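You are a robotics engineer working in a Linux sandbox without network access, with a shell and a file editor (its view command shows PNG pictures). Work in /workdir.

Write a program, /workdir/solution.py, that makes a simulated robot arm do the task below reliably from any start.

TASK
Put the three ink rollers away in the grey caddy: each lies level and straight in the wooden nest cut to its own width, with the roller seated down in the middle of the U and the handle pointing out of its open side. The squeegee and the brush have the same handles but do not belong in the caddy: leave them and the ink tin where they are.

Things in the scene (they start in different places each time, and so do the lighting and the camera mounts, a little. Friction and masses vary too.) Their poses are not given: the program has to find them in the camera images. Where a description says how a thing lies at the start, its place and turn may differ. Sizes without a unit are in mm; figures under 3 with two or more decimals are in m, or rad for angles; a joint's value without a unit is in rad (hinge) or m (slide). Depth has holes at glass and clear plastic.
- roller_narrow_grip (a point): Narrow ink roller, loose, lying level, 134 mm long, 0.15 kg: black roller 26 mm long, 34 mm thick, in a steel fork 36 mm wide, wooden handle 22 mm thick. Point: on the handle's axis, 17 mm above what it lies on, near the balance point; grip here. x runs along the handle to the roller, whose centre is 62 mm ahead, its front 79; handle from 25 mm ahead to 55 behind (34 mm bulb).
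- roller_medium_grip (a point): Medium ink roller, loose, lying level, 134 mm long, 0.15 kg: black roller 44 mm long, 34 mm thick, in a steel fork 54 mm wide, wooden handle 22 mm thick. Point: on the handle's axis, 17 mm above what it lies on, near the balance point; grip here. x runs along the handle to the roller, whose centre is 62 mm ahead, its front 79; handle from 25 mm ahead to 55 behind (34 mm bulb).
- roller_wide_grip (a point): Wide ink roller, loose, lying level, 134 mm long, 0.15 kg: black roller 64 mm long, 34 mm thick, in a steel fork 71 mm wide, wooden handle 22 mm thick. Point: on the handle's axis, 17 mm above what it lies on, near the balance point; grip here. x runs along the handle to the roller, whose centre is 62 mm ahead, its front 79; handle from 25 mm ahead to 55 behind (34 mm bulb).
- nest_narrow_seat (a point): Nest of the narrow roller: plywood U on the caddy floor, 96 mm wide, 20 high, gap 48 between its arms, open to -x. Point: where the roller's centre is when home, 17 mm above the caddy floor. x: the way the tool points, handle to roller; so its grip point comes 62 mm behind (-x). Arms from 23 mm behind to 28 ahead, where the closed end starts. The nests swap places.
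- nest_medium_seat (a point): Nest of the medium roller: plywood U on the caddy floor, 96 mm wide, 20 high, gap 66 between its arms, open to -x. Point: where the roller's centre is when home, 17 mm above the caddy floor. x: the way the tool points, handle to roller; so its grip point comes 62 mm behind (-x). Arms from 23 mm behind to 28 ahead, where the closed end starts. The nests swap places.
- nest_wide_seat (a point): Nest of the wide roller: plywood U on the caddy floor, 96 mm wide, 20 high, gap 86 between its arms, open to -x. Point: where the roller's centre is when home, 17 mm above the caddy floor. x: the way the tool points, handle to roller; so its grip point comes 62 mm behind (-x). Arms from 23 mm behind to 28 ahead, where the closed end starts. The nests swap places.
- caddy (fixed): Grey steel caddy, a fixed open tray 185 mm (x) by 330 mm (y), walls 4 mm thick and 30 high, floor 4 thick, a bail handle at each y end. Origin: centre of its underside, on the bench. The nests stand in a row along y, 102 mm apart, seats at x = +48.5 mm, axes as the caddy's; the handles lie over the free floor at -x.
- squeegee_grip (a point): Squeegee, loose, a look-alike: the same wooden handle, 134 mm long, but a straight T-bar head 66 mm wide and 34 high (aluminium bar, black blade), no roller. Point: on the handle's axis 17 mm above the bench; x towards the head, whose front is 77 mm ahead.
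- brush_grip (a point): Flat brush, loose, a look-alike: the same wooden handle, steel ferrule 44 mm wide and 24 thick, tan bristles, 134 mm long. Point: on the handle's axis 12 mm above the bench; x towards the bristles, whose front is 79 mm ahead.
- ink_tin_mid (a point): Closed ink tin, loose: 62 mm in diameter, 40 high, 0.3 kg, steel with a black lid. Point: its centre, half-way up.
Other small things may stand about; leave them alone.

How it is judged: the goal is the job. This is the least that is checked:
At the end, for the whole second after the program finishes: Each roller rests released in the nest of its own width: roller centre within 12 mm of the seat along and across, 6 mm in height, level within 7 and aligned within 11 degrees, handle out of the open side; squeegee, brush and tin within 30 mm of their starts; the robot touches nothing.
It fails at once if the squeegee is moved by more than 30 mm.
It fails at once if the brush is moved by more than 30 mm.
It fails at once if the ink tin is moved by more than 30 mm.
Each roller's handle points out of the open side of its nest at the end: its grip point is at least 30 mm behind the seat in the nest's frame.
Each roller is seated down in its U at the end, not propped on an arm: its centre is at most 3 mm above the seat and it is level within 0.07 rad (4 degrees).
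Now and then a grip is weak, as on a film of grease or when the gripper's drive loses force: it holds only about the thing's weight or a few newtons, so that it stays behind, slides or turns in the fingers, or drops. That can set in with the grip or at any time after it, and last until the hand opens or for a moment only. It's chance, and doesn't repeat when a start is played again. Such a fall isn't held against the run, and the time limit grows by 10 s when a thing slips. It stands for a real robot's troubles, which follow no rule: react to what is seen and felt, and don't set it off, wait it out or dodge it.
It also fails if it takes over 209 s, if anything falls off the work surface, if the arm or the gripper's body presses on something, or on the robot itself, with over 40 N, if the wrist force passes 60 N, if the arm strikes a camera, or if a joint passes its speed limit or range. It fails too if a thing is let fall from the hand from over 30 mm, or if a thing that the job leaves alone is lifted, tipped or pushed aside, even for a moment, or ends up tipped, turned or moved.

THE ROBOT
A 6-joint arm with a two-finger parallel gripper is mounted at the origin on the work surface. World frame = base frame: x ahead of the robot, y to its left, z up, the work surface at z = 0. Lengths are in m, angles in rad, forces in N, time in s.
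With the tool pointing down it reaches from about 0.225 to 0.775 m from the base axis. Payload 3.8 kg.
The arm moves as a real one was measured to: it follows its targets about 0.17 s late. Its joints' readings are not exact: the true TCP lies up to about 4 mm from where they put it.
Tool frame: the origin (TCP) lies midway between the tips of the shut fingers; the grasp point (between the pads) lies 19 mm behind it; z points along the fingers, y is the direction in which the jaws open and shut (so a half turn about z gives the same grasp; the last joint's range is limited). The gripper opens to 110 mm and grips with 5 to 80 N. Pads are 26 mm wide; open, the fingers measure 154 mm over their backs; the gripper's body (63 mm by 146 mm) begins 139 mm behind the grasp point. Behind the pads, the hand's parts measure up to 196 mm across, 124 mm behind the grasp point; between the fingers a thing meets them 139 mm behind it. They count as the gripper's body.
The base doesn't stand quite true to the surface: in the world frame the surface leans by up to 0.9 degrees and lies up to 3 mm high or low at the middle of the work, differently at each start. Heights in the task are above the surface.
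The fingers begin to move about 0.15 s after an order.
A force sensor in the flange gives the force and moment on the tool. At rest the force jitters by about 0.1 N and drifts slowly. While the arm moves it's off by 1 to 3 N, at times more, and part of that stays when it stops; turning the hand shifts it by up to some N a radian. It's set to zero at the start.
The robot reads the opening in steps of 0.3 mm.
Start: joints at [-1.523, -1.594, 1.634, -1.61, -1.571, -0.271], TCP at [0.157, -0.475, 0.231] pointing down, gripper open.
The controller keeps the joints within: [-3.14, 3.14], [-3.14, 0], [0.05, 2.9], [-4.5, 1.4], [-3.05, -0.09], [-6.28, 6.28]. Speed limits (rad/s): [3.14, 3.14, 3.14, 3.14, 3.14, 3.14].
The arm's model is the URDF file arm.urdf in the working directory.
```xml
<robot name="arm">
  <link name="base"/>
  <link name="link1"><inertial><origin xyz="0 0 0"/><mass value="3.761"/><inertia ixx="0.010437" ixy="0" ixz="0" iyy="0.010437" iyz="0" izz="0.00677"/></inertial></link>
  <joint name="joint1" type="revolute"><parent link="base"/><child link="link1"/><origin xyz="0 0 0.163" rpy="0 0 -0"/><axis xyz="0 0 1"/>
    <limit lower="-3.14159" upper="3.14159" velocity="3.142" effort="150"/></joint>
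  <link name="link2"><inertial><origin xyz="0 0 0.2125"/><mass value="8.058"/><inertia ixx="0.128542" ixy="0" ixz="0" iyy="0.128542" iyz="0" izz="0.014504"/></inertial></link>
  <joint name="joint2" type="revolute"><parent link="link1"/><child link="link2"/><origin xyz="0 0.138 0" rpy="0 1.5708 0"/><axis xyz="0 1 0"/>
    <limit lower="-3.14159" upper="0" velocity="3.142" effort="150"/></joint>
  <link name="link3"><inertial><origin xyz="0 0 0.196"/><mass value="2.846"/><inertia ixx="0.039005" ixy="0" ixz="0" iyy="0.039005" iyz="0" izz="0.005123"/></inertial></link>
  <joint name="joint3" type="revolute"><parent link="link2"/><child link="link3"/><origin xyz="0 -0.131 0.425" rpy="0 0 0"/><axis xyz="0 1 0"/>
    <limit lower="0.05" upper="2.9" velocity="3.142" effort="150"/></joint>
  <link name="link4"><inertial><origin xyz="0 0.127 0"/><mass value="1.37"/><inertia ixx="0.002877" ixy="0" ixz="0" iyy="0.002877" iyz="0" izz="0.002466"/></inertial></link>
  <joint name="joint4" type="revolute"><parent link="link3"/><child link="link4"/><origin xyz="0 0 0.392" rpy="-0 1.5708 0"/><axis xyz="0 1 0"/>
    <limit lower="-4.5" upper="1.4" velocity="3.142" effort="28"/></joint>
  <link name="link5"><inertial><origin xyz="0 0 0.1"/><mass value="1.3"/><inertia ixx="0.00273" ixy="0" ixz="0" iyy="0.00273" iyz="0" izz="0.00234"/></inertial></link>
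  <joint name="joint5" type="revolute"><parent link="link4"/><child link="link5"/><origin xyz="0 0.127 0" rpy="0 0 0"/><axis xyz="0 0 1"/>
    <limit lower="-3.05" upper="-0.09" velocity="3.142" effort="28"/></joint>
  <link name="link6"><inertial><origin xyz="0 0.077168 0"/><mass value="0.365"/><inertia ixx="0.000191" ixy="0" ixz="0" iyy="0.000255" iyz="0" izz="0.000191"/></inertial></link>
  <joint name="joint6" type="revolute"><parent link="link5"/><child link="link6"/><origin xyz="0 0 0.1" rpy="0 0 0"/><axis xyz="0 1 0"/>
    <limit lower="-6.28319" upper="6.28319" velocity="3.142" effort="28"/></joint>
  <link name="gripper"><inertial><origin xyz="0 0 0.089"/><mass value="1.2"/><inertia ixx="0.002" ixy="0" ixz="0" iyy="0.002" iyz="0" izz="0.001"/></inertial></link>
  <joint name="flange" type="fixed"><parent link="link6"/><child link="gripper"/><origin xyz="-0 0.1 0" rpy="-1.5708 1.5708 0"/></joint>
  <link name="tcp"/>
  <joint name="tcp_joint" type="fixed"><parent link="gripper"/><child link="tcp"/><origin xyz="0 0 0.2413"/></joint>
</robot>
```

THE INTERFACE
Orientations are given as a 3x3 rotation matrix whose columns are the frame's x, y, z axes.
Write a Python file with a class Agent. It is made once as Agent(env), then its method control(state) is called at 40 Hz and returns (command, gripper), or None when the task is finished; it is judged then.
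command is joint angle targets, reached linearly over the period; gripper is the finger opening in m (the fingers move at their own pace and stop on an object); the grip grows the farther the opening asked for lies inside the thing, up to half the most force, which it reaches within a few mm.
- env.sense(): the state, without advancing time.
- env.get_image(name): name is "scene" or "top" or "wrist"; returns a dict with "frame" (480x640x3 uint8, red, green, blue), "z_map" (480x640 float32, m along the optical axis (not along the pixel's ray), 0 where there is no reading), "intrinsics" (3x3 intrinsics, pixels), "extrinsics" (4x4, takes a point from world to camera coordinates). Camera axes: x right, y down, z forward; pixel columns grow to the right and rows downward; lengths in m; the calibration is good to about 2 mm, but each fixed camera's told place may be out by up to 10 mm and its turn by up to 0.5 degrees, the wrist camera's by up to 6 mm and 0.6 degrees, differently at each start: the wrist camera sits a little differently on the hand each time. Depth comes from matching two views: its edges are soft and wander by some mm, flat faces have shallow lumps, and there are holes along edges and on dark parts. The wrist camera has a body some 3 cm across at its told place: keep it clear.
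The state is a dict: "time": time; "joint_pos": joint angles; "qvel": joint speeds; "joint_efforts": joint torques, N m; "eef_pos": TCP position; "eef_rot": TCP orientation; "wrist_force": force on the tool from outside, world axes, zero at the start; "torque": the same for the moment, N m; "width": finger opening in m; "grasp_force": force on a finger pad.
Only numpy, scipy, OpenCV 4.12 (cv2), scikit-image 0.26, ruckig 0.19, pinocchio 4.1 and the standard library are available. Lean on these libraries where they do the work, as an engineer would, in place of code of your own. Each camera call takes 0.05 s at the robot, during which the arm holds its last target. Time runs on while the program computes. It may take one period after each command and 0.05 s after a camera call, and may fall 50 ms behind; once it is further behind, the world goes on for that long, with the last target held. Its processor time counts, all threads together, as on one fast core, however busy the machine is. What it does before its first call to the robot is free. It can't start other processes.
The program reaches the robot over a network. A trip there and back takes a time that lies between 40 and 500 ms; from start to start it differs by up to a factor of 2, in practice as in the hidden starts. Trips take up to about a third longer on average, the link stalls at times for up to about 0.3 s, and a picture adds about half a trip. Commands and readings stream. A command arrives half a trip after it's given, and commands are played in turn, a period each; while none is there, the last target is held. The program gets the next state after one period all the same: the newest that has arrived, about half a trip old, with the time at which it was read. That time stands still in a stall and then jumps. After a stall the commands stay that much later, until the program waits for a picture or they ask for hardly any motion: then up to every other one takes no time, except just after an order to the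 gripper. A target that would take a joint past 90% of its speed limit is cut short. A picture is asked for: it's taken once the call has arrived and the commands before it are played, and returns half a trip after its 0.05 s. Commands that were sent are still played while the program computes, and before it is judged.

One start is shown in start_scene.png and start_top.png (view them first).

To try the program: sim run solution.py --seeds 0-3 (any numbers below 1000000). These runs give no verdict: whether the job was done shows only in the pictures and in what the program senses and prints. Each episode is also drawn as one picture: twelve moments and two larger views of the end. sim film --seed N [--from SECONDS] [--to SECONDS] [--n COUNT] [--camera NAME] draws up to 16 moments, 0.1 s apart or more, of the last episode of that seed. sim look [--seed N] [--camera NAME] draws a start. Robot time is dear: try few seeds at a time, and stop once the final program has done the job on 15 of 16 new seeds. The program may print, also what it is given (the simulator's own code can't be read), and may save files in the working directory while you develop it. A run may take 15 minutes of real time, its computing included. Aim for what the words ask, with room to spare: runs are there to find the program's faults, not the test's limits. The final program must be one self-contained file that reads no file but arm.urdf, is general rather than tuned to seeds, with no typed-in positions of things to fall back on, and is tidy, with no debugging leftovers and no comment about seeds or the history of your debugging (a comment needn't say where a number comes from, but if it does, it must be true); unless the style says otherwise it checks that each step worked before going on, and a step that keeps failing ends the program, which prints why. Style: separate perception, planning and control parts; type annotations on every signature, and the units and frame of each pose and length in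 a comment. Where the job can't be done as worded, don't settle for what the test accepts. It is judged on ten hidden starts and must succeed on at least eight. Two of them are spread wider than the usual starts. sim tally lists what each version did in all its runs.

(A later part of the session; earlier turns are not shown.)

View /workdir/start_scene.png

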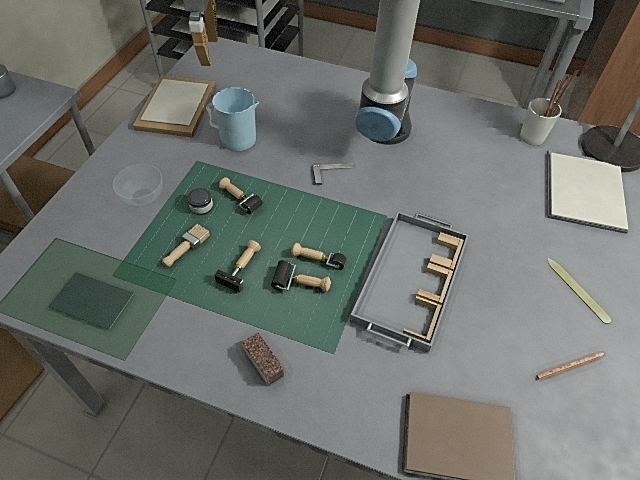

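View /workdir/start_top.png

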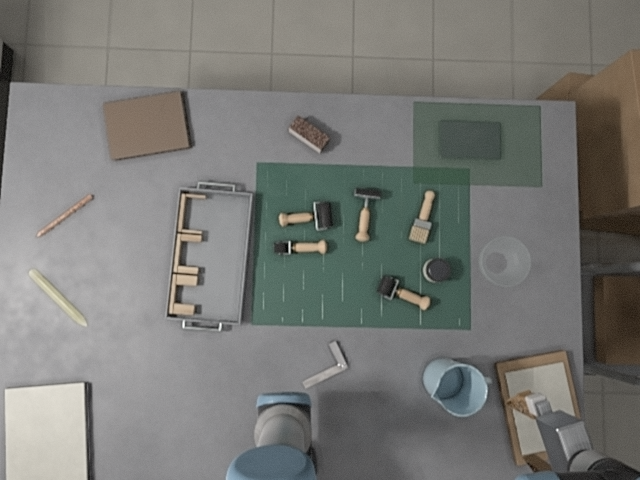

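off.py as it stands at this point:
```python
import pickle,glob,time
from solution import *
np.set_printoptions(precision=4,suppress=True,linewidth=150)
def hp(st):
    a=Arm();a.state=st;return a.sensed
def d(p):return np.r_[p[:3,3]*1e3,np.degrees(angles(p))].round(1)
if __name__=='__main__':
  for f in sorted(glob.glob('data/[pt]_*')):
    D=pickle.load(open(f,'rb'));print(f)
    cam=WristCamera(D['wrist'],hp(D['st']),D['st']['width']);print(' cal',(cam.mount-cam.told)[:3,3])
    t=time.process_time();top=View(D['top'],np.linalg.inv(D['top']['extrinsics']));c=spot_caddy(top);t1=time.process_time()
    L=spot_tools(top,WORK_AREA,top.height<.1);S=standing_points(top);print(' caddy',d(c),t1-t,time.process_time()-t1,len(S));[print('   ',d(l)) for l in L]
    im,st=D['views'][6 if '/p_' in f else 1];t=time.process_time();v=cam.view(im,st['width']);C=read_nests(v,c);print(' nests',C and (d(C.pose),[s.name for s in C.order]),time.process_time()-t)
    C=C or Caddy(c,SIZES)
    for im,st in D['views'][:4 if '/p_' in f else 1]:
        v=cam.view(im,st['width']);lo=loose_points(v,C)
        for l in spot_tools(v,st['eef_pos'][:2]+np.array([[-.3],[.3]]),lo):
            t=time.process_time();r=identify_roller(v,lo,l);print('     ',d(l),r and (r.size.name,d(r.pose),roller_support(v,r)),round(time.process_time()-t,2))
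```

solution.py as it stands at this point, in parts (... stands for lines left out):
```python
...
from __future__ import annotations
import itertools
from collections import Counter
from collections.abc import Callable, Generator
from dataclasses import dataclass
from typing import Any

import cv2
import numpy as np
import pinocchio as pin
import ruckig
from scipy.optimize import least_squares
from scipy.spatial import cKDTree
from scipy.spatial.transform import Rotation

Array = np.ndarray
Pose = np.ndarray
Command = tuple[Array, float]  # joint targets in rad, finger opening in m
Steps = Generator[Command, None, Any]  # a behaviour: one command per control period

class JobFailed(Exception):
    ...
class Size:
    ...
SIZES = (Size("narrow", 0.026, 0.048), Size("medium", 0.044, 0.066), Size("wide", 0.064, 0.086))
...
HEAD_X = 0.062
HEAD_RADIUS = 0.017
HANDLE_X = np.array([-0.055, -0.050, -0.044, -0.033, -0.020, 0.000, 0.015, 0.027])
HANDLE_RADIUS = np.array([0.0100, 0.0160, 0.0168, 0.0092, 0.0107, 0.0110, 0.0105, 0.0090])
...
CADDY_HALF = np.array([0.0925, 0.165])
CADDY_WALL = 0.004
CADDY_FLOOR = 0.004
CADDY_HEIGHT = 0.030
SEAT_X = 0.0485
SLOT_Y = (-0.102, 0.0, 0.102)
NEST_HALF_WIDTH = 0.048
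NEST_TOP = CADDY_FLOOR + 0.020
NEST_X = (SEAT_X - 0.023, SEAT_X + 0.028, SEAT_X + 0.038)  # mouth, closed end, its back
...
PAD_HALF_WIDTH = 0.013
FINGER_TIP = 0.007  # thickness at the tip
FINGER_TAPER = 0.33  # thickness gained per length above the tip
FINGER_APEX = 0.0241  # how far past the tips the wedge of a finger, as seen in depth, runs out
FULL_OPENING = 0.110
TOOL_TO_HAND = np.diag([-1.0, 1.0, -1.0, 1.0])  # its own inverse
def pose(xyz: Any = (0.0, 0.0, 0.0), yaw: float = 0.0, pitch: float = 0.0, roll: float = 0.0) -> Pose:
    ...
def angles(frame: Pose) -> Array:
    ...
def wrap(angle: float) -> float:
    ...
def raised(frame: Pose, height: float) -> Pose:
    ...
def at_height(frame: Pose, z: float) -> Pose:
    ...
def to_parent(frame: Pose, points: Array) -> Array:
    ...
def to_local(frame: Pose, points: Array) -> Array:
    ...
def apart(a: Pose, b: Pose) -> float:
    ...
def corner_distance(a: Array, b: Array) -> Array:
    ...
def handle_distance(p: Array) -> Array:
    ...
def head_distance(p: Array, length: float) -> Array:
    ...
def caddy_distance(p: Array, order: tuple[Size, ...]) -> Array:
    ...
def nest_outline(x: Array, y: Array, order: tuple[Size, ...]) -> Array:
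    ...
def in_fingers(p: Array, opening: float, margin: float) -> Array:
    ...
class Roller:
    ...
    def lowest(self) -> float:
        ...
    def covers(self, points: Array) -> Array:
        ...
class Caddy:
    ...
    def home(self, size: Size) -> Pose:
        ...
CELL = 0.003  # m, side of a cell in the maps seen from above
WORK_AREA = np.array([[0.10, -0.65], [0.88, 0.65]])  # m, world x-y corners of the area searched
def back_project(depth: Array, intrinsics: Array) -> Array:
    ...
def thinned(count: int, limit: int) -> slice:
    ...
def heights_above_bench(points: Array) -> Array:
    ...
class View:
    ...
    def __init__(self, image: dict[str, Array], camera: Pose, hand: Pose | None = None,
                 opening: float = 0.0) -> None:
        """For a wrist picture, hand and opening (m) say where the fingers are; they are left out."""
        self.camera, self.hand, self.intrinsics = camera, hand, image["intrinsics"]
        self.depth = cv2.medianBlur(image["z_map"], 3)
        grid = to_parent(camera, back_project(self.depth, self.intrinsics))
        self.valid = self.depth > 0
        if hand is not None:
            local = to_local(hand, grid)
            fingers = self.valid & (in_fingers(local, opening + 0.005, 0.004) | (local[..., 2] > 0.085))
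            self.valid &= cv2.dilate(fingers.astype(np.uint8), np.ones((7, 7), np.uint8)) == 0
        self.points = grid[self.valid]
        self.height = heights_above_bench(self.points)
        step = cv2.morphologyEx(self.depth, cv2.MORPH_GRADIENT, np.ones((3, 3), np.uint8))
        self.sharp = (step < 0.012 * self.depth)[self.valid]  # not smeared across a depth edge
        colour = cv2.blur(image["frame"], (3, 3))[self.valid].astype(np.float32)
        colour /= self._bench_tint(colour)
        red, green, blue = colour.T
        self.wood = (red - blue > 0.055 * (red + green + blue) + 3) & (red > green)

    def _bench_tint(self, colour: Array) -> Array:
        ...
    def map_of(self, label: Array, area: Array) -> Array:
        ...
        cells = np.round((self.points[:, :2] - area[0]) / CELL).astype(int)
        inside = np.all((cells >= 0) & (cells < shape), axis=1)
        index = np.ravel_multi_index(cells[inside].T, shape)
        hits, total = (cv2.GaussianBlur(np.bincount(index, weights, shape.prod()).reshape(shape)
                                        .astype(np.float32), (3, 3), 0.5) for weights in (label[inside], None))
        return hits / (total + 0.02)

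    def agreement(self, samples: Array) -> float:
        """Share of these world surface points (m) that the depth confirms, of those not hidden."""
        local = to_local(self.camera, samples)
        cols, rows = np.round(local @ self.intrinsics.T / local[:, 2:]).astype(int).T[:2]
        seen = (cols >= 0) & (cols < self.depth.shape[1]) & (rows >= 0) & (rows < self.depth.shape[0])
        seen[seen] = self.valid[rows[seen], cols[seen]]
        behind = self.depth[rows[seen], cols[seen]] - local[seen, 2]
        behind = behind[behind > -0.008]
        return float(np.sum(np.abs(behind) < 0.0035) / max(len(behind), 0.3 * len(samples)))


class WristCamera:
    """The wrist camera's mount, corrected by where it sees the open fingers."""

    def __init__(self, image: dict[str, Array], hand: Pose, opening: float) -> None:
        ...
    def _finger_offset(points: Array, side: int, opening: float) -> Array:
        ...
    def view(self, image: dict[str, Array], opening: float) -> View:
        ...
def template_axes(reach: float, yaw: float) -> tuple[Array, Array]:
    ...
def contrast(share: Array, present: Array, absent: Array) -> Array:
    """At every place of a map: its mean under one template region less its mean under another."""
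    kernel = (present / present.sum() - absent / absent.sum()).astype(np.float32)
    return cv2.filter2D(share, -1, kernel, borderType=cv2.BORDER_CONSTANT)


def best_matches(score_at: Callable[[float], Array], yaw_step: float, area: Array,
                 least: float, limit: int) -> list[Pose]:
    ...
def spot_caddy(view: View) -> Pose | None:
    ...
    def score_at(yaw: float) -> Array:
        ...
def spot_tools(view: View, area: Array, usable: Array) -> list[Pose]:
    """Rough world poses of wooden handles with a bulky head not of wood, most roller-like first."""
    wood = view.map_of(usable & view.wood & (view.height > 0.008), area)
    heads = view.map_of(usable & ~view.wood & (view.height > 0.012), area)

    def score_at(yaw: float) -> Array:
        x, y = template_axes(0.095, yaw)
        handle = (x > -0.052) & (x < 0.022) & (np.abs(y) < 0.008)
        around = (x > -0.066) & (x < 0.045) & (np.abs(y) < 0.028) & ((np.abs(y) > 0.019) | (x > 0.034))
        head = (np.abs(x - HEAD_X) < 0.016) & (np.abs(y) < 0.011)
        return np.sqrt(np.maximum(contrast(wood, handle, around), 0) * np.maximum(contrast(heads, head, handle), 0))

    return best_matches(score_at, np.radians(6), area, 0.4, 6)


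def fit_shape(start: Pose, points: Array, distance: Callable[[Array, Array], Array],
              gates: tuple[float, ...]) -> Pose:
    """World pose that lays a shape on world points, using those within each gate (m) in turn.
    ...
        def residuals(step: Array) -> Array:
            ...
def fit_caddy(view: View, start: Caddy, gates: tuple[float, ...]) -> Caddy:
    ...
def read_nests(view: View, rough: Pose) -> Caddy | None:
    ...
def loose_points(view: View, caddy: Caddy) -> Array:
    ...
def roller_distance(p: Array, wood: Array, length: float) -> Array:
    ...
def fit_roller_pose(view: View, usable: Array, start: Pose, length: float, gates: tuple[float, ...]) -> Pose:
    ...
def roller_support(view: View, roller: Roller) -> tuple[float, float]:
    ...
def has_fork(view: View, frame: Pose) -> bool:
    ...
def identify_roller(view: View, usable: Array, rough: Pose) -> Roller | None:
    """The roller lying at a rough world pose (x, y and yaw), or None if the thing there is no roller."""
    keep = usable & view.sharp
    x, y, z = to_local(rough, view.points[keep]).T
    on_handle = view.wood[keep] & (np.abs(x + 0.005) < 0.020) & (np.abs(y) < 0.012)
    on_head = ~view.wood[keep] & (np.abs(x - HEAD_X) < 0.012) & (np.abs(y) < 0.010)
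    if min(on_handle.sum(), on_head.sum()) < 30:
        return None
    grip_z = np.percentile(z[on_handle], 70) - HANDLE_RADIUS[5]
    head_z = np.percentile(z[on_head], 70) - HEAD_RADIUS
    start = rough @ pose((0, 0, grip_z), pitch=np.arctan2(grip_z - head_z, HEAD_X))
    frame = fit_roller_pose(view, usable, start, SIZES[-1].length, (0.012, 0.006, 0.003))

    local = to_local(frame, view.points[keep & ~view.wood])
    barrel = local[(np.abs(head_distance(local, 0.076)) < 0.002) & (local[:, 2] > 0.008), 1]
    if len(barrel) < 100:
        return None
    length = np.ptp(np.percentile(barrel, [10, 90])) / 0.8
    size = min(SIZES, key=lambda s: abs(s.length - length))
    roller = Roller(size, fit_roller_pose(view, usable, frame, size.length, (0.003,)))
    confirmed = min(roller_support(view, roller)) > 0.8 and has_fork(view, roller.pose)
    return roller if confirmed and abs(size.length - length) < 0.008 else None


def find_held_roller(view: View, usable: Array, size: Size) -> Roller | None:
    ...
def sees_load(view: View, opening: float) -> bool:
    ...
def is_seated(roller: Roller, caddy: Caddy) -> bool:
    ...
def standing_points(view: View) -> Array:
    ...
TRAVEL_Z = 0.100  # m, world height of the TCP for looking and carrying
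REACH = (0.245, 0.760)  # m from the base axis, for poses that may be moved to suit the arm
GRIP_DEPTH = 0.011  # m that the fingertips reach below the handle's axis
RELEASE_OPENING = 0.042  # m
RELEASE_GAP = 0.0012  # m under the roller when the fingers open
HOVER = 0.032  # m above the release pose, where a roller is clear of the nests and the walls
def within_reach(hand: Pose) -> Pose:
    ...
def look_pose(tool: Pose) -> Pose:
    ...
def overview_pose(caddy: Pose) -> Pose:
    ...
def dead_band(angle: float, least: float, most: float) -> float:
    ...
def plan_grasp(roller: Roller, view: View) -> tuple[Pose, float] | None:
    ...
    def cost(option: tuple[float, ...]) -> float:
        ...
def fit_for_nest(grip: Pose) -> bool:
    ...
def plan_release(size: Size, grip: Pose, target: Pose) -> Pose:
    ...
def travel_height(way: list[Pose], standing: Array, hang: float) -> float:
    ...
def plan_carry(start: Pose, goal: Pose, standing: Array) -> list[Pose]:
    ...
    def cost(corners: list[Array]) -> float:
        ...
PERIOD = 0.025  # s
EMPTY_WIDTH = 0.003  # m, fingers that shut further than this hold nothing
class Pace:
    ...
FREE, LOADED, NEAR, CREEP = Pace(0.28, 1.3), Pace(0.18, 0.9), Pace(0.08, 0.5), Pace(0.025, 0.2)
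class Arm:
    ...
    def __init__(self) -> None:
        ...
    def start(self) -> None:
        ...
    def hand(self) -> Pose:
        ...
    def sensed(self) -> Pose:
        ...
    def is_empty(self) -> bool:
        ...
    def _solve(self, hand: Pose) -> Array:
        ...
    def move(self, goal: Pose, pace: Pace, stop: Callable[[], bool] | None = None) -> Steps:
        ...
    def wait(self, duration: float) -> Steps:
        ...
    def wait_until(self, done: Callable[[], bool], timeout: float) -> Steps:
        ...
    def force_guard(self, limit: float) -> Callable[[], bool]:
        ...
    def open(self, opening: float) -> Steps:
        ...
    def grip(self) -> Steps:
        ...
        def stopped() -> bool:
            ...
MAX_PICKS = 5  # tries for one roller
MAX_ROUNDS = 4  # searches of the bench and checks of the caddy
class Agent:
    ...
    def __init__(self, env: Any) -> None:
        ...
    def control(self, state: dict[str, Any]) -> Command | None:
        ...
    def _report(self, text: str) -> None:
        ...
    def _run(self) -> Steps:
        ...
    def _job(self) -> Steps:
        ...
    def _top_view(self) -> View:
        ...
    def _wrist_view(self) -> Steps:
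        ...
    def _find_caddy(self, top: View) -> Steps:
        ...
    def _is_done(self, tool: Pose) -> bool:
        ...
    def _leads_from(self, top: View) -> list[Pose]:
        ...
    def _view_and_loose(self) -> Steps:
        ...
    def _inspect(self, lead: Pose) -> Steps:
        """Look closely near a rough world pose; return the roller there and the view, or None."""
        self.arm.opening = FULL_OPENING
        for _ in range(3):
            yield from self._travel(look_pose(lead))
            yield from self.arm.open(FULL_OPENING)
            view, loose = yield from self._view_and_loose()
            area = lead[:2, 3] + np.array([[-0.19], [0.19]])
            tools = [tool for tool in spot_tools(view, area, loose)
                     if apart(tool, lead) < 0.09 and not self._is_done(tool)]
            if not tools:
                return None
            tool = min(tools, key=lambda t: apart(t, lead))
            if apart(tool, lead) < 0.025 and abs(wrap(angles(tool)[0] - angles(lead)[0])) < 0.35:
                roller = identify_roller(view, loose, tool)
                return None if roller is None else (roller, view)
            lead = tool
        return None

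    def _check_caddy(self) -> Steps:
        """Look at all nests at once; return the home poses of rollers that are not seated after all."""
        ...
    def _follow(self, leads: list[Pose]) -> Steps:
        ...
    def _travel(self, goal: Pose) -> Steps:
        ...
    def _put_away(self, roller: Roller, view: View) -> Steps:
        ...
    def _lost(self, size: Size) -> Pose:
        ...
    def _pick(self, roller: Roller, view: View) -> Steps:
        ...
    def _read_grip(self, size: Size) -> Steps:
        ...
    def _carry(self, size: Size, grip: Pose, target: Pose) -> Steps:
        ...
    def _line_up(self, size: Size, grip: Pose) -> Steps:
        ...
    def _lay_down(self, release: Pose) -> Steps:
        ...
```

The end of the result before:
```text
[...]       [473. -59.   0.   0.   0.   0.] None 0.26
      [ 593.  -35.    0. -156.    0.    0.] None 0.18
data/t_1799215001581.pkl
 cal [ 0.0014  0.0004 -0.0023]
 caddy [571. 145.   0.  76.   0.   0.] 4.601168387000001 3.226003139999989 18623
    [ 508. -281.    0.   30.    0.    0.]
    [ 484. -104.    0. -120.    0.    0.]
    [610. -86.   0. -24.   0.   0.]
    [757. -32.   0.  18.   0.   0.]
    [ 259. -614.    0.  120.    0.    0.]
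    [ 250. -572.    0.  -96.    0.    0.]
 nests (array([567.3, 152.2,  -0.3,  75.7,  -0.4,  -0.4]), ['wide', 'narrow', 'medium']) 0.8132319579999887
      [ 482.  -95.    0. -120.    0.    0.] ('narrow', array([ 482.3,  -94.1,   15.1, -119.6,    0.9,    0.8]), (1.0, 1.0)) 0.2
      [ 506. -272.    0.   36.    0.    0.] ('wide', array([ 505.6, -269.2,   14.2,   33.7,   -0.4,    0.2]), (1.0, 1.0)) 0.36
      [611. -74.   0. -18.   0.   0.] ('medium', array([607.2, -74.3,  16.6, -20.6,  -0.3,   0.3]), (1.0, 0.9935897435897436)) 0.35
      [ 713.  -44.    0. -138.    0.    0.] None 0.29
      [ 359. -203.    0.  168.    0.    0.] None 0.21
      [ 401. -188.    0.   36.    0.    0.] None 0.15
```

```bash
cd /workdir; cat > off2.py <<'E'
from off import *
import cProfile,pstats
cv2.setNumThreads(1)
rows=[]
def lab(v,im):
    I=np.zeros((480,640,3),np.uint8);c=im['frame'][v.valid][:,::-1]//2
    c[(v.height>.008)&v.wood]=(0,200,255);c[(v.height>.012)&~v.wood]=(255,100,0);c[(v.height<.008)&v.wood]=(0,0,255)
    if v.hand is not None:c[~v.sharp]//=2
    I[v.valid]=c;return I
for f in sorted(glob.glob('data/[pt]_*'))[:3]:
    D=pickle.load(open(f,'rb'));cam=WristCamera(D['wrist'],hp(D['st']),D['st']['width'])
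    top=View(D['top'],np.linalg.inv(D['top']['extrinsics']))
    rows.append(np.hstack([lab(top,D['top'])]+[lab(cam.view(im,st['width']),im) for im,st in [D['views'][0],D['views'][3 if '/p_' in f else 1]]]))
cv2.imwrite('m.png',np.vstack(rows))
im,st=D['views'][1]
cProfile.run("c=spot_caddy(top);spot_tools(top,WORK_AREA,top.height<.1);v=cam.view(im,st['width']);read_nests(v,c)",'prof');pstats.Stats('prof').sort_stats('tottime').print_stats(10)
E
python3 off2.py
```

View /workdir/m.png

```text
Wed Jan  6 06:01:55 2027    prof

         25220 function calls (25154 primitive calls) in 7.819 seconds

   Ordered by: internal time
   List reduced from 279 to 10 due to restriction <10>

   ncalls  tottime  percall  cumtime  percall filename:lineno(function)
      300    7.017    0.023    7.017    0.023 {filter2D}
      978    0.097    0.000    0.097    0.000 /workdir/solution.py:123(corner_distance)
      814    0.073    0.000    0.073    0.000 {method 'reduce' of 'numpy.ufunc' objects}
        4    0.041    0.010    0.069    0.017 /workdir/solution.py:258(map_of)
       60    0.030    0.000    3.125    0.052 /workdir/solution.py:357(score_at)
      227    0.027    0.000    0.105    0.000 /workdir/solution.py:149(nest_outline)
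      135    0.026    0.000    0.026    0.000 /workdir/solution.py:113(to_local)
      300    0.022    0.000    7.058    0.024 /workdir/solution.py:316(contrast)
       90    0.022    0.000    4.096    0.046 /workdir/solution.py:341(score_at)
```

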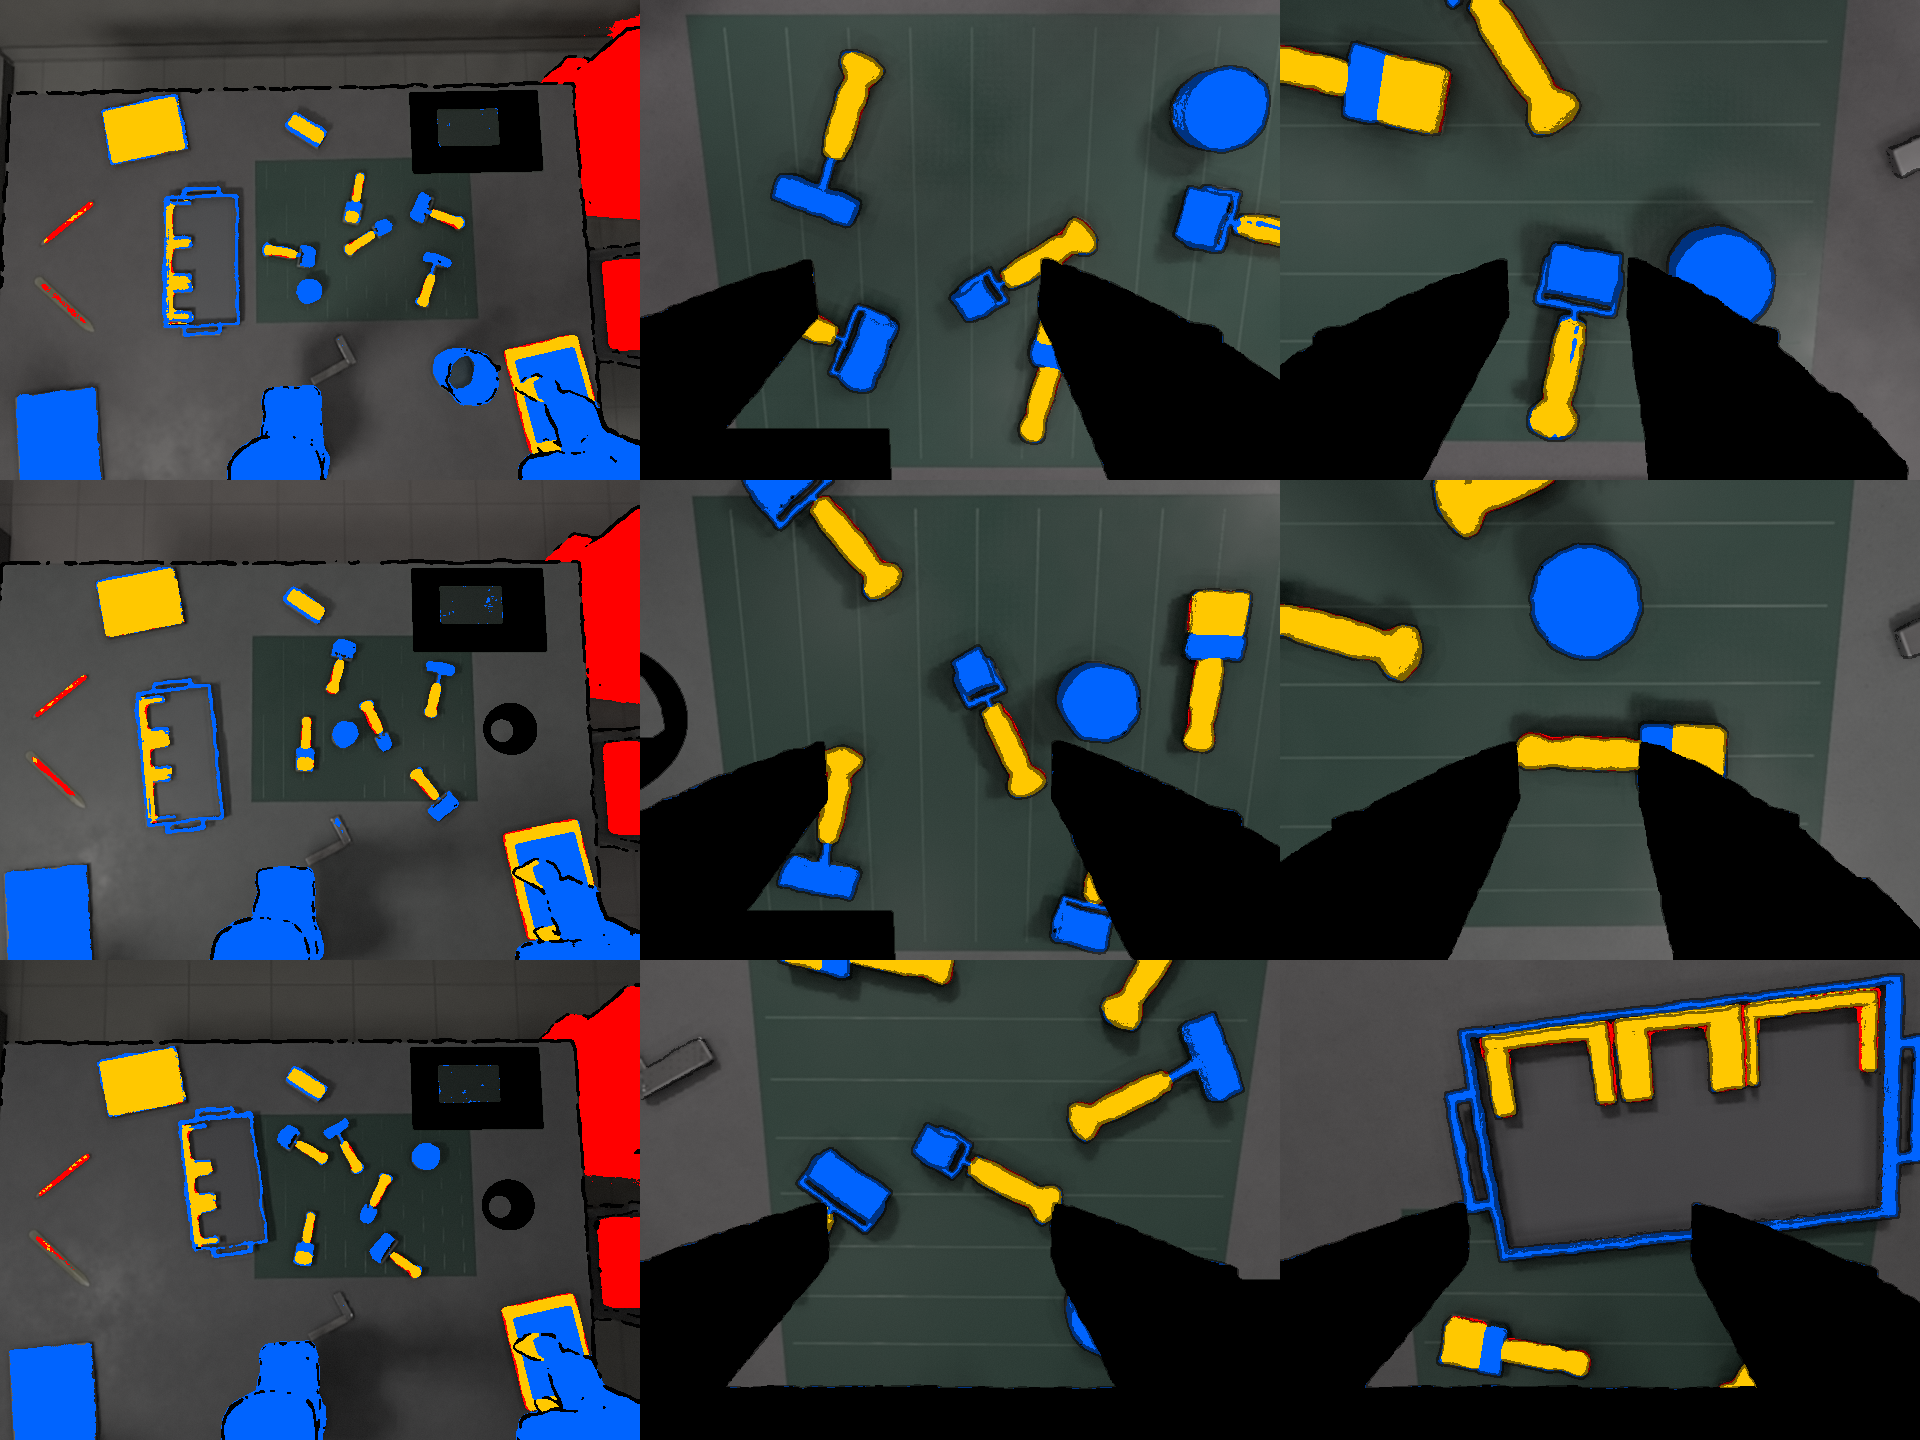

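```bash
cd /workdir; python3 - <<'E'
s=open('/workdir/solution.py').read()
def rep(a,b):
    global s
    assert a in s,a
    s=s.replace(a,b)
rep("from scipy.spatial import cKDTree\n","from scipy.signal import fftconvolve\nfrom scipy.spatial import cKDTree\n")
rep("cv2.filter2D(share, -1, kernel, borderType=cv2.BORDER_CONSTANT)",'fftconvolve(share, kernel[::-1, ::-1], mode="same")')
rep('''        self.wood = (red - blue > 0.055 * (red + green + blue) + 3) & (red > green)
''','''        tan = (red - blue > 0.055 * (red + green + blue) + 3) & (red > green)
        self.wood = tan | ((red > 225) & (red - blue > 14))  # highlights wash the colour out
        self.dark = ~self.wood & (green < 115)
''')
rep('''    heads = view.map_of(usable & ~view.wood & (view.height > 0.012), area)
''','''    bulk = usable & ~view.wood & (view.height > 0.012)
    heads = (view.map_of(bulk, area) + view.map_of(bulk & view.dark, area)) / 2
''')
rep("with a bulky head not of wood,","with a bulky, dark head,")
rep("area, 0.4, 6)","area, 0.5, 6)")
rep('''    def agreement(self, samples: Array) -> float:
        """Share of these world surface points (m) that the depth confirms, of those not hidden."""
        local = to_local(self.camera, samples)
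        cols, rows = np.round(local @ self.intrinsics.T / local[:, 2:]).astype(int).T[:2]
        seen = (cols >= 0) & (cols < self.depth.shape[1]) & (rows >= 0) & (rows < self.depth.shape[0])
        seen[seen] = self.valid[rows[seen], cols[seen]]
        behind = self.depth[rows[seen], cols[seen]] - local[seen, 2]
        behind = behind[behind > -0.008]
''','''    def depth_behind(self, samples: Array) -> Array:
        """How far (m) the depth lies behind each of those world points (m) that have a reading."""
        local = to_local(self.camera, samples)
        cols, rows = np.round(local @ self.intrinsics.T / local[:, 2:]).astype(int).T[:2]
        seen = (cols >= 0) & (cols < self.depth.shape[1]) & (rows >= 0) & (rows < self.depth.shape[0])
        seen[seen] = self.valid[rows[seen], cols[seen]]
        return self.depth[rows[seen], cols[seen]] - local[seen, 2]

    def agreement(self, samples: Array) -> float:
        """Share of these world surface points (m) that the depth confirms, of those not hidden."""
        behind = self.depth_behind(samples)
        behind = behind[behind > -0.008]
''')
rep('''    if len(barrel) < 100:
        return None
''','''    span = np.linspace([HEAD_X, -0.036, HEAD_RADIUS], [HEAD_X, 0.036, HEAD_RADIUS], 40)
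    if len(barrel) < 100 or len(view.depth_behind(to_parent(frame, span))) < 0.85 * len(span):
        return None  # a head that is partly out of sight would seem too short
''')
rep('''            tools = [tool for tool in spot_tools(view, area, loose)
                     if apart(tool, lead) < 0.09 and not self._is_done(tool)]
            if not tools:
                return None
            tool = min(tools, key=lambda t: apart(t, lead))
            if apart(tool, lead) < 0.025 and abs(wrap(angles(tool)[0] - angles(lead)[0])) < 0.35:
                roller = identify_roller(view, loose, tool)
                return None if roller is None else (roller, view)
            lead = tool
        return None
''','''            tools = [tool for tool in spot_tools(view, area, loose)
                     if apart(tool, lead) < 0.09 and not self._is_done(tool)]
            centred = [apart(tool, lead) < 0.03 and abs(wrap(angles(tool)[0] - angles(lead)[0])) < 0.5
                       for tool in tools]
            if any(centred):
                roller = identify_roller(view, loose, tools[centred.index(True)])
                if roller is not None:
                    return roller, view
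            if not tools:
                break
            lead = tools[0]
        return None
''')
open('/workdir/solution.py','w').write(s)
E
sed -i 's/^np.set_print/cv2.setNumThreads(1);np.set_print/' off.py; python3 off.py | cut -c1-170; python3 -c "
import pickle,glob,numpy as np
for f in sorted(glob.glob('data/[pt]_*')):
  D=pickle.load(open(f,'rb'))
  for im in [D['wrist']]+[v[0] for v in D['views'][:3]]: z=im['z_map'];print(f,(z[400::10,250:350]>0).mean(1).round(1),np.median(z[400::10,250:350],axis=1).round(2))"
```

```text
data/p_1799214747190.pkl
 cal [ 0.0042 -0.0037 -0.0006]
 caddy [490. 250.   0.  92.   0.   0.] 2.105454237 0.48395898699999984 18275
    [ 532. -161.    0.  -60.    0.    0.]
    [ 589. -365.    0.   66.    0.    0.]
    [ 505.   37.    0. -102.    0.    0.]
    [ 421. -323.    0.  -24.    0.    0.]
    [ 586. -158.    0. -108.    0.    0.]
    [ 253. -602.    0.  120.    0.    0.]
 nests (array([492.4, 237.7,   0.5,  90.6,  -0.1,   0.9]), ['wide', 'medium', 'narrow']) 1.1085832490000005
      [ 539. -172.    0.  -60.    0.    0.] ('narrow', array([ 538.2, -172.7,   17.7,  -58.8,    0.8,   -2.2]), (1.0, 0.9935897435897436)) 0.06
      [ 425. -334.    0.  -24.    0.    0.] None 0.26
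      [ 512.   23.    0. -114.    0.    0.] ('medium', array([ 509.5,   27.8,   18.3, -102.6,    0.3,   -1.3]), (1.0, 1.0)) 0.31
      [ 602. -373.    0.   90.    0.    0.] None 0.33
      [ 515. -100.    0.   96.    0.    0.] None 0.02
      [ 509.   28.    0. -102.    0.    0.] ('medium', array([ 508. ,   28.1,   17.4, -102.4,    0.2,   -0.6]), (1.0, 1.0)) 0.11
      [ 515. -101.    0.   96.    0.    0.] None 0.27
      [ 683. -164.    0. -180.    0.    0.] None 0.21
      [ 509.   28.    0. -102.    0.    0.] ('medium', array([ 508. ,   27.6,   17.4, -101.3,    0.2,   -1. ]), (1.0, 1.0)) 0.14
      [ 533. -176.    0.  -60.    0.    0.] None 0.21
      [ 509. -101.    0.   96.    0.    0.] None 0.23
      [ 479.    1.    0. -144.    0.    0.] None 0.14
      [ 509.   28.    0. -102.    0.    0.] ('medium', array([ 509.8,   27.2,   17.7, -101.7,    0.5,   -1.1]), (1.0, 1.0)) 0.12
      [ 515. -101.    0.   96.    0.    0.] None 0.35
data/p_1799214748042.pkl
 cal [0.0053 0.0017 0.    ]
 caddy [460. 277.   0.  96.   0.   0.] 1.422334224 0.4550796119999987 17412
    [ 667. -119.    0.  -18.    0.    0.]
    [ 373. -332.    0. -138.    0.    0.]
    [ 538. -203.    0. -156.    0.    0.]
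    [ 610. -356.    0.  -18.    0.    0.]
    [457. -68.   0. -54.   0.   0.]
    [ 781.  -86.    0. -144.    0.    0.]
 nests (array([447.4, 277.4,   7. ,  96.4,  -0.7,   0.5]), ['medium', 'narrow', 'wide']) 0.9940047609999993
      [ 533. -205.    0. -156.    0.    0.] ('narrow', array([ 531. , -203.8,   19.1, -155. ,    0.4,    0.6]), (1.0, 0.9807692307692307)) 0.07
      [ 605. -358.    0.  -12.    0.    0.] None 0.29
      [ 371. -337.    0. -126.    0.    0.] None 0.16
      [449. -64.   0. -54.   0.   0.] None 0.14
      [ 557. -169.    0.  132.    0.    0.] None 0.12
      [ 425. -280.    0.   48.    0.    0.] None 0.01
      [ 659. -116.    0.  -18.    0.    0.] ('medium', array([ 655.4, -113.6,   20.2,  -16.9,    0.2,    1.7]), (1.0, 1.0)) 0.14
      [ 530. -209.    0. -156.    0.    0.] ('narrow', array([ 529.5, -204.4,   19.7, -154.8,    0.6,   -0. ]), (1.0, 1.0)) 0.35
      [449. -68.   0. -54.   0.   0.] None 0.27
      [ 578. -113.    0. -168.    0.    0.] None 0.21
      [ 527. -179.    0.  108.    0.    0.] None 0.13
      [ 530. -209.    0. -162.    0.    0.] None 0.12
      [449. -65.   0. -54.   0.   0.] None 0.11
      [ 533. -179.    0.  120.    0.    0.] None 0.09
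      [449. -68.   0. -54.   0.   0.] None 0.14
      [ 545. -179.    0.  150.    0.    0.] None 0.14
      [ 581. -113.    0. -168.    0.    0.] None 0.15
data/t_1799214996006.pkl
 cal [-0.003   0.0018  0.0027]
 caddy [580. 175.   0.  96.   0.   0.] 1.4808666770000016 0.4971642430000003 17264
    [ 541. -212.    0.  150.    0.    0.]
    [661. -35.   0.  60.   0.   0.]
    [ 373. -266.    0.   54.    0.    0.]
    [ 652. -140.    0.   30.    0.    0.]
    [661. 265.   0.  12.   0.   0.]
    [ 487.  244.    0. -180.    0.    0.]
 nests (array([576.2, 178.4,   2.6,  96.6,  -0.9,  -0.1]), ['wide', 'narrow', 'medium']) 0.7988774000000021
      [ 542. -209.    0.  150.    0.    0.] ('narrow', array([ 542.4, -208.3,   14.5,  151.8,    0. ,   -0.8]), (1.0, 0.9871794871794872)) 0.06
      [ 659. -137.    0.   24.    0.    0.] None 0.29
      [659. -80.   0. -24.   0.   0.] None 0.17
data/t_1799214997494.pkl
 cal [0.0059 0.0013 0.0015]
 caddy [565. 241.   0.  80.   0.   0.] 1.597506255999999 0.4585017860000029 18969
    [ 550. -230.    0.  -48.    0.    0.]
    [469. -50.   0. -96.   0.   0.]
    [ 631. -101.    0. -138.    0.    0.]
    [349. -29.   0.  12.   0.   0.]
    [ 574. -332.    0.   78.    0.    0.]
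    [ 508. -170.    0.  120.    0.    0.]
 nests (array([551.6, 240. ,   4. ,  79.4,  -0.9,  -0.2]), ['medium', 'wide', 'narrow']) 0.8966057459999988
      [ 623.  -98.    0. -144.    0.    0.] ('wide', array([ 622.2,  -98.2,   18.3, -142.1,    1.3,   -0.4]), (1.0, 1.0)) 0.22
      [ 539. -224.    0.  -54.    0.    0.] None 0.15
      [461. -50.   0. -90.   0.   0.] ('medium', array([462.3, -45.1,  18. , -97.4,   1.4,   0.5]), (1.0, 1.0)) 0.38
      [ 563. -332.    0.   78.    0.    0.] None 0.16
      [344. -32.   0.   0.   0.   0.] None 0.23
      [ 497. -164.    0.  120.    0.    0.] None 0.12
data/t_1799214999425.pkl
 cal [0.0001 0.0003 0.0041]
 caddy [589. 124.   0.  96.   0.   0.] 1.3698870739999975 0.4787417870000006 16347
    [ 427. -164.    0.  -30.    0.    0.]
    [ 631. -221.    0.  -90.    0.    0.]
    [ 430. -362.    0.  168.    0.    0.]
    [469. -62.   0.   6.   0.   0.]
    [ 592.  -32.    0. -168.    0.    0.]
    [706. -26.   0. -24.   0.   0.]
 nests (array([588.3, 127.1,   1.5,  94.9,   0. ,   0.7]), ['narrow', 'wide', 'medium']) 1.148153875000002
      [ 428. -161.    0.  -30.    0.    0.] ('medium', array([ 428.5, -161.6,   21.2,  -30.4,    0.8,   -1.2]), (1.0, 1.0)) 0.18
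      [ 440. -362.    0.  168.    0.    0.] ('wide', array([ 441.7, -356.3,   20.9,  164.6,   -0.4,    0.3]), (1.0, 0.9935897435897436)) 0.32
      [473. -59.   0.   0.   0.   0.] None 0.17
      [ 593.  -38.    0. -162.    0.    0.] None 0.14
data/t_1799215001581.pkl
 cal [ 0.0014  0.0004 -0.0023]
 caddy [571. 145.   0.  76.   0.   0.] 1.5398503030000015 0.49673748500000414 18623
    [ 508. -281.    0.   30.    0.    0.]
    [ 484. -104.    0. -120.    0.    0.]
    [610. -86.   0. -24.   0.   0.]
    [757. -32.   0.  18.   0.   0.]
    [ 715.  -56.    0. -138.    0.    0.]
    [ 220. -527.    0.  144.    0.    0.]
 nests (array([567.3, 152.2,  -0.3,  75.7,  -0.4,  -0.4]), ['wide', 'narrow', 'medium']) 1.1208301219999939
      [ 506. -272.    0.   36.    0.    0.] ('wide', array([ 505.6, -269.2,   14.2,   33.7,   -0.4,    0.2]), (1.0, 1.0)) 0.21
      [ 482.  -95.    0. -120.    0.    0.] ('narrow', array([ 482.3,  -94.1,   15.1, -119.6,    0.9,    0.8]), (1.0, 1.0)) 0.32
      [611. -74.   0. -18.   0.   0.] ('medium', array([607.2, -74.3,  16.6, -20.6,  -0.3,   0.3]), (1.0, 0.9935897435897436)) 0.35
      [ 713.  -44.    0. -138.    0.    0.] None 0.24
data/p_1799214747190.pkl [1. 1. 1. 1. 1. 1. 1. 1.] [0.49 0.49 0.5  0.5  0.5  0.5  0.51 0.51]
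data/p_1799214747190.pkl [1. 1. 1. 1. 1. 1. 1. 1.] [0.47 0.47 0.47 0.47 0.47 0.48 0.48 0.48]
data/p_1799214747190.pkl [1. 1. 1. 1. 1. 1. 1. 1.] [0.47 0.47 0.47 0.47 0.48 0.48 0.48 0.48]
data/p_1799214747190.pkl [1. 1. 1. 1. 1. 1. 1. 1.] [0.35 0.36 0.36 0.36 0.36 0.36 0.37 0.37]
data/p_1799214748042.pkl [1. 1. 1. 1. 1. 1. 1. 1.] [0.5  0.5  0.5  0.5  0.51 0.51 0.51 0.51]
data/p_1799214748042.pkl [1. 1. 1. 1. 1. 1. 1. 1.] [0.46 0.46 0.47 0.47 0.47 0.47 0.48 0.48]
data/p_1799214748042.pkl [1. 1. 1. 1. 1. 1. 1. 1.] [0.46 0.46 0.47 0.47 0.47 0.47 0.47 0.48]
data/p_1799214748042.pkl [1. 1. 1. 1. 1. 1. 1. 1.] [0.35 0.35 0.35 0.36 0.36 0.36 0.36 0.36]
data/t_1799214996006.pkl [1.  1.  1.  0.5 1.  1.  1.  1. ] [0.51 0.51 0.51 0.07 0.07 0.07 0.06 0.06]
data/t_1799214996006.pkl [1.  1.  1.  0.4 1.  1.  1.  1. ] [0.47 0.48 0.48 0.   0.07 0.07 0.06 0.06]
data/t_1799214996006.pkl [1.  1.  1.  0.4 1.  1.  1.  1. ] [0.44 0.46 0.46 0.   0.07 0.07 0.06 0.06]
data/t_1799214996006.pkl [1.  1.  1.  0.5 1.  1.  1.  1. ] [0.35 0.35 0.36 0.   0.07 0.07 0.06 0.06]
data/t_1799214997494.pkl [1. 1. 1. 1. 1. 1. 1. 1.] [0.5  0.51 0.51 0.51 0.52 0.52 0.52 0.52]
data/t_1799214997494.pkl [1. 1. 1. 1. 1. 1. 1. 1.] [0.47 0.47 0.48 0.48 0.48 0.48 0.49 0.49]
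data/t_1799214997494.pkl [1. 1. 1. 1. 1. 1. 1. 1.] [0.46 0.46 0.46 0.46 0.47 0.47 0.47 0.47]
data/t_1799214997494.pkl [1. 1. 1. 1. 1. 1. 1. 1.] [0.32 0.33 0.35 0.35 0.33 0.34 0.36 0.36]
data/t_1799214999425.pkl [1. 1. 1. 1. 1. 1. 1. 1.] [0.5  0.5  0.5  0.5  0.07 0.07 0.07 0.07]
data/t_1799214999425.pkl [1. 1. 1. 1. 1. 1. 1. 1.] [0.46 0.47 0.47 0.47 0.07 0.07 0.07 0.07]
data/t_1799214999425.pkl [1. 1. 1. 1. 1. 1. 1. 1.] [0.45 0.46 0.45 0.44 0.07 0.07 0.07 0.07]
data/t_1799214999425.pkl [1. 1. 1. 1. 1. 1. 1. 1.] [0.36 0.36 0.36 0.36 0.07 0.07 0.07 0.07]
data/t_1799215001581.pkl [1. 1. 1. 1. 1. 1. 1. 1.] [0.51 0.51 0.51 0.51 0.52 0.52 0.52 0.52]
data/t_1799215001581.pkl [1. 1. 1. 1. 1. 1. 1. 1.] [0.47 0.47 0.47 0.47 0.48 0.48 0.48 0.48]
data/t_1799215001581.pkl [1. 1. 1. 1. 1. 1. 1. 1.] [0.45 0.46 0.46 0.46 0.46 0.46 0.47 0.47]
data/t_1799215001581.pkl [1. 1. 1. 1. 1. 1. 1. 1.] [0.35 0.36 0.36 0.36 0.36 0.36 0.36 0.37]
```

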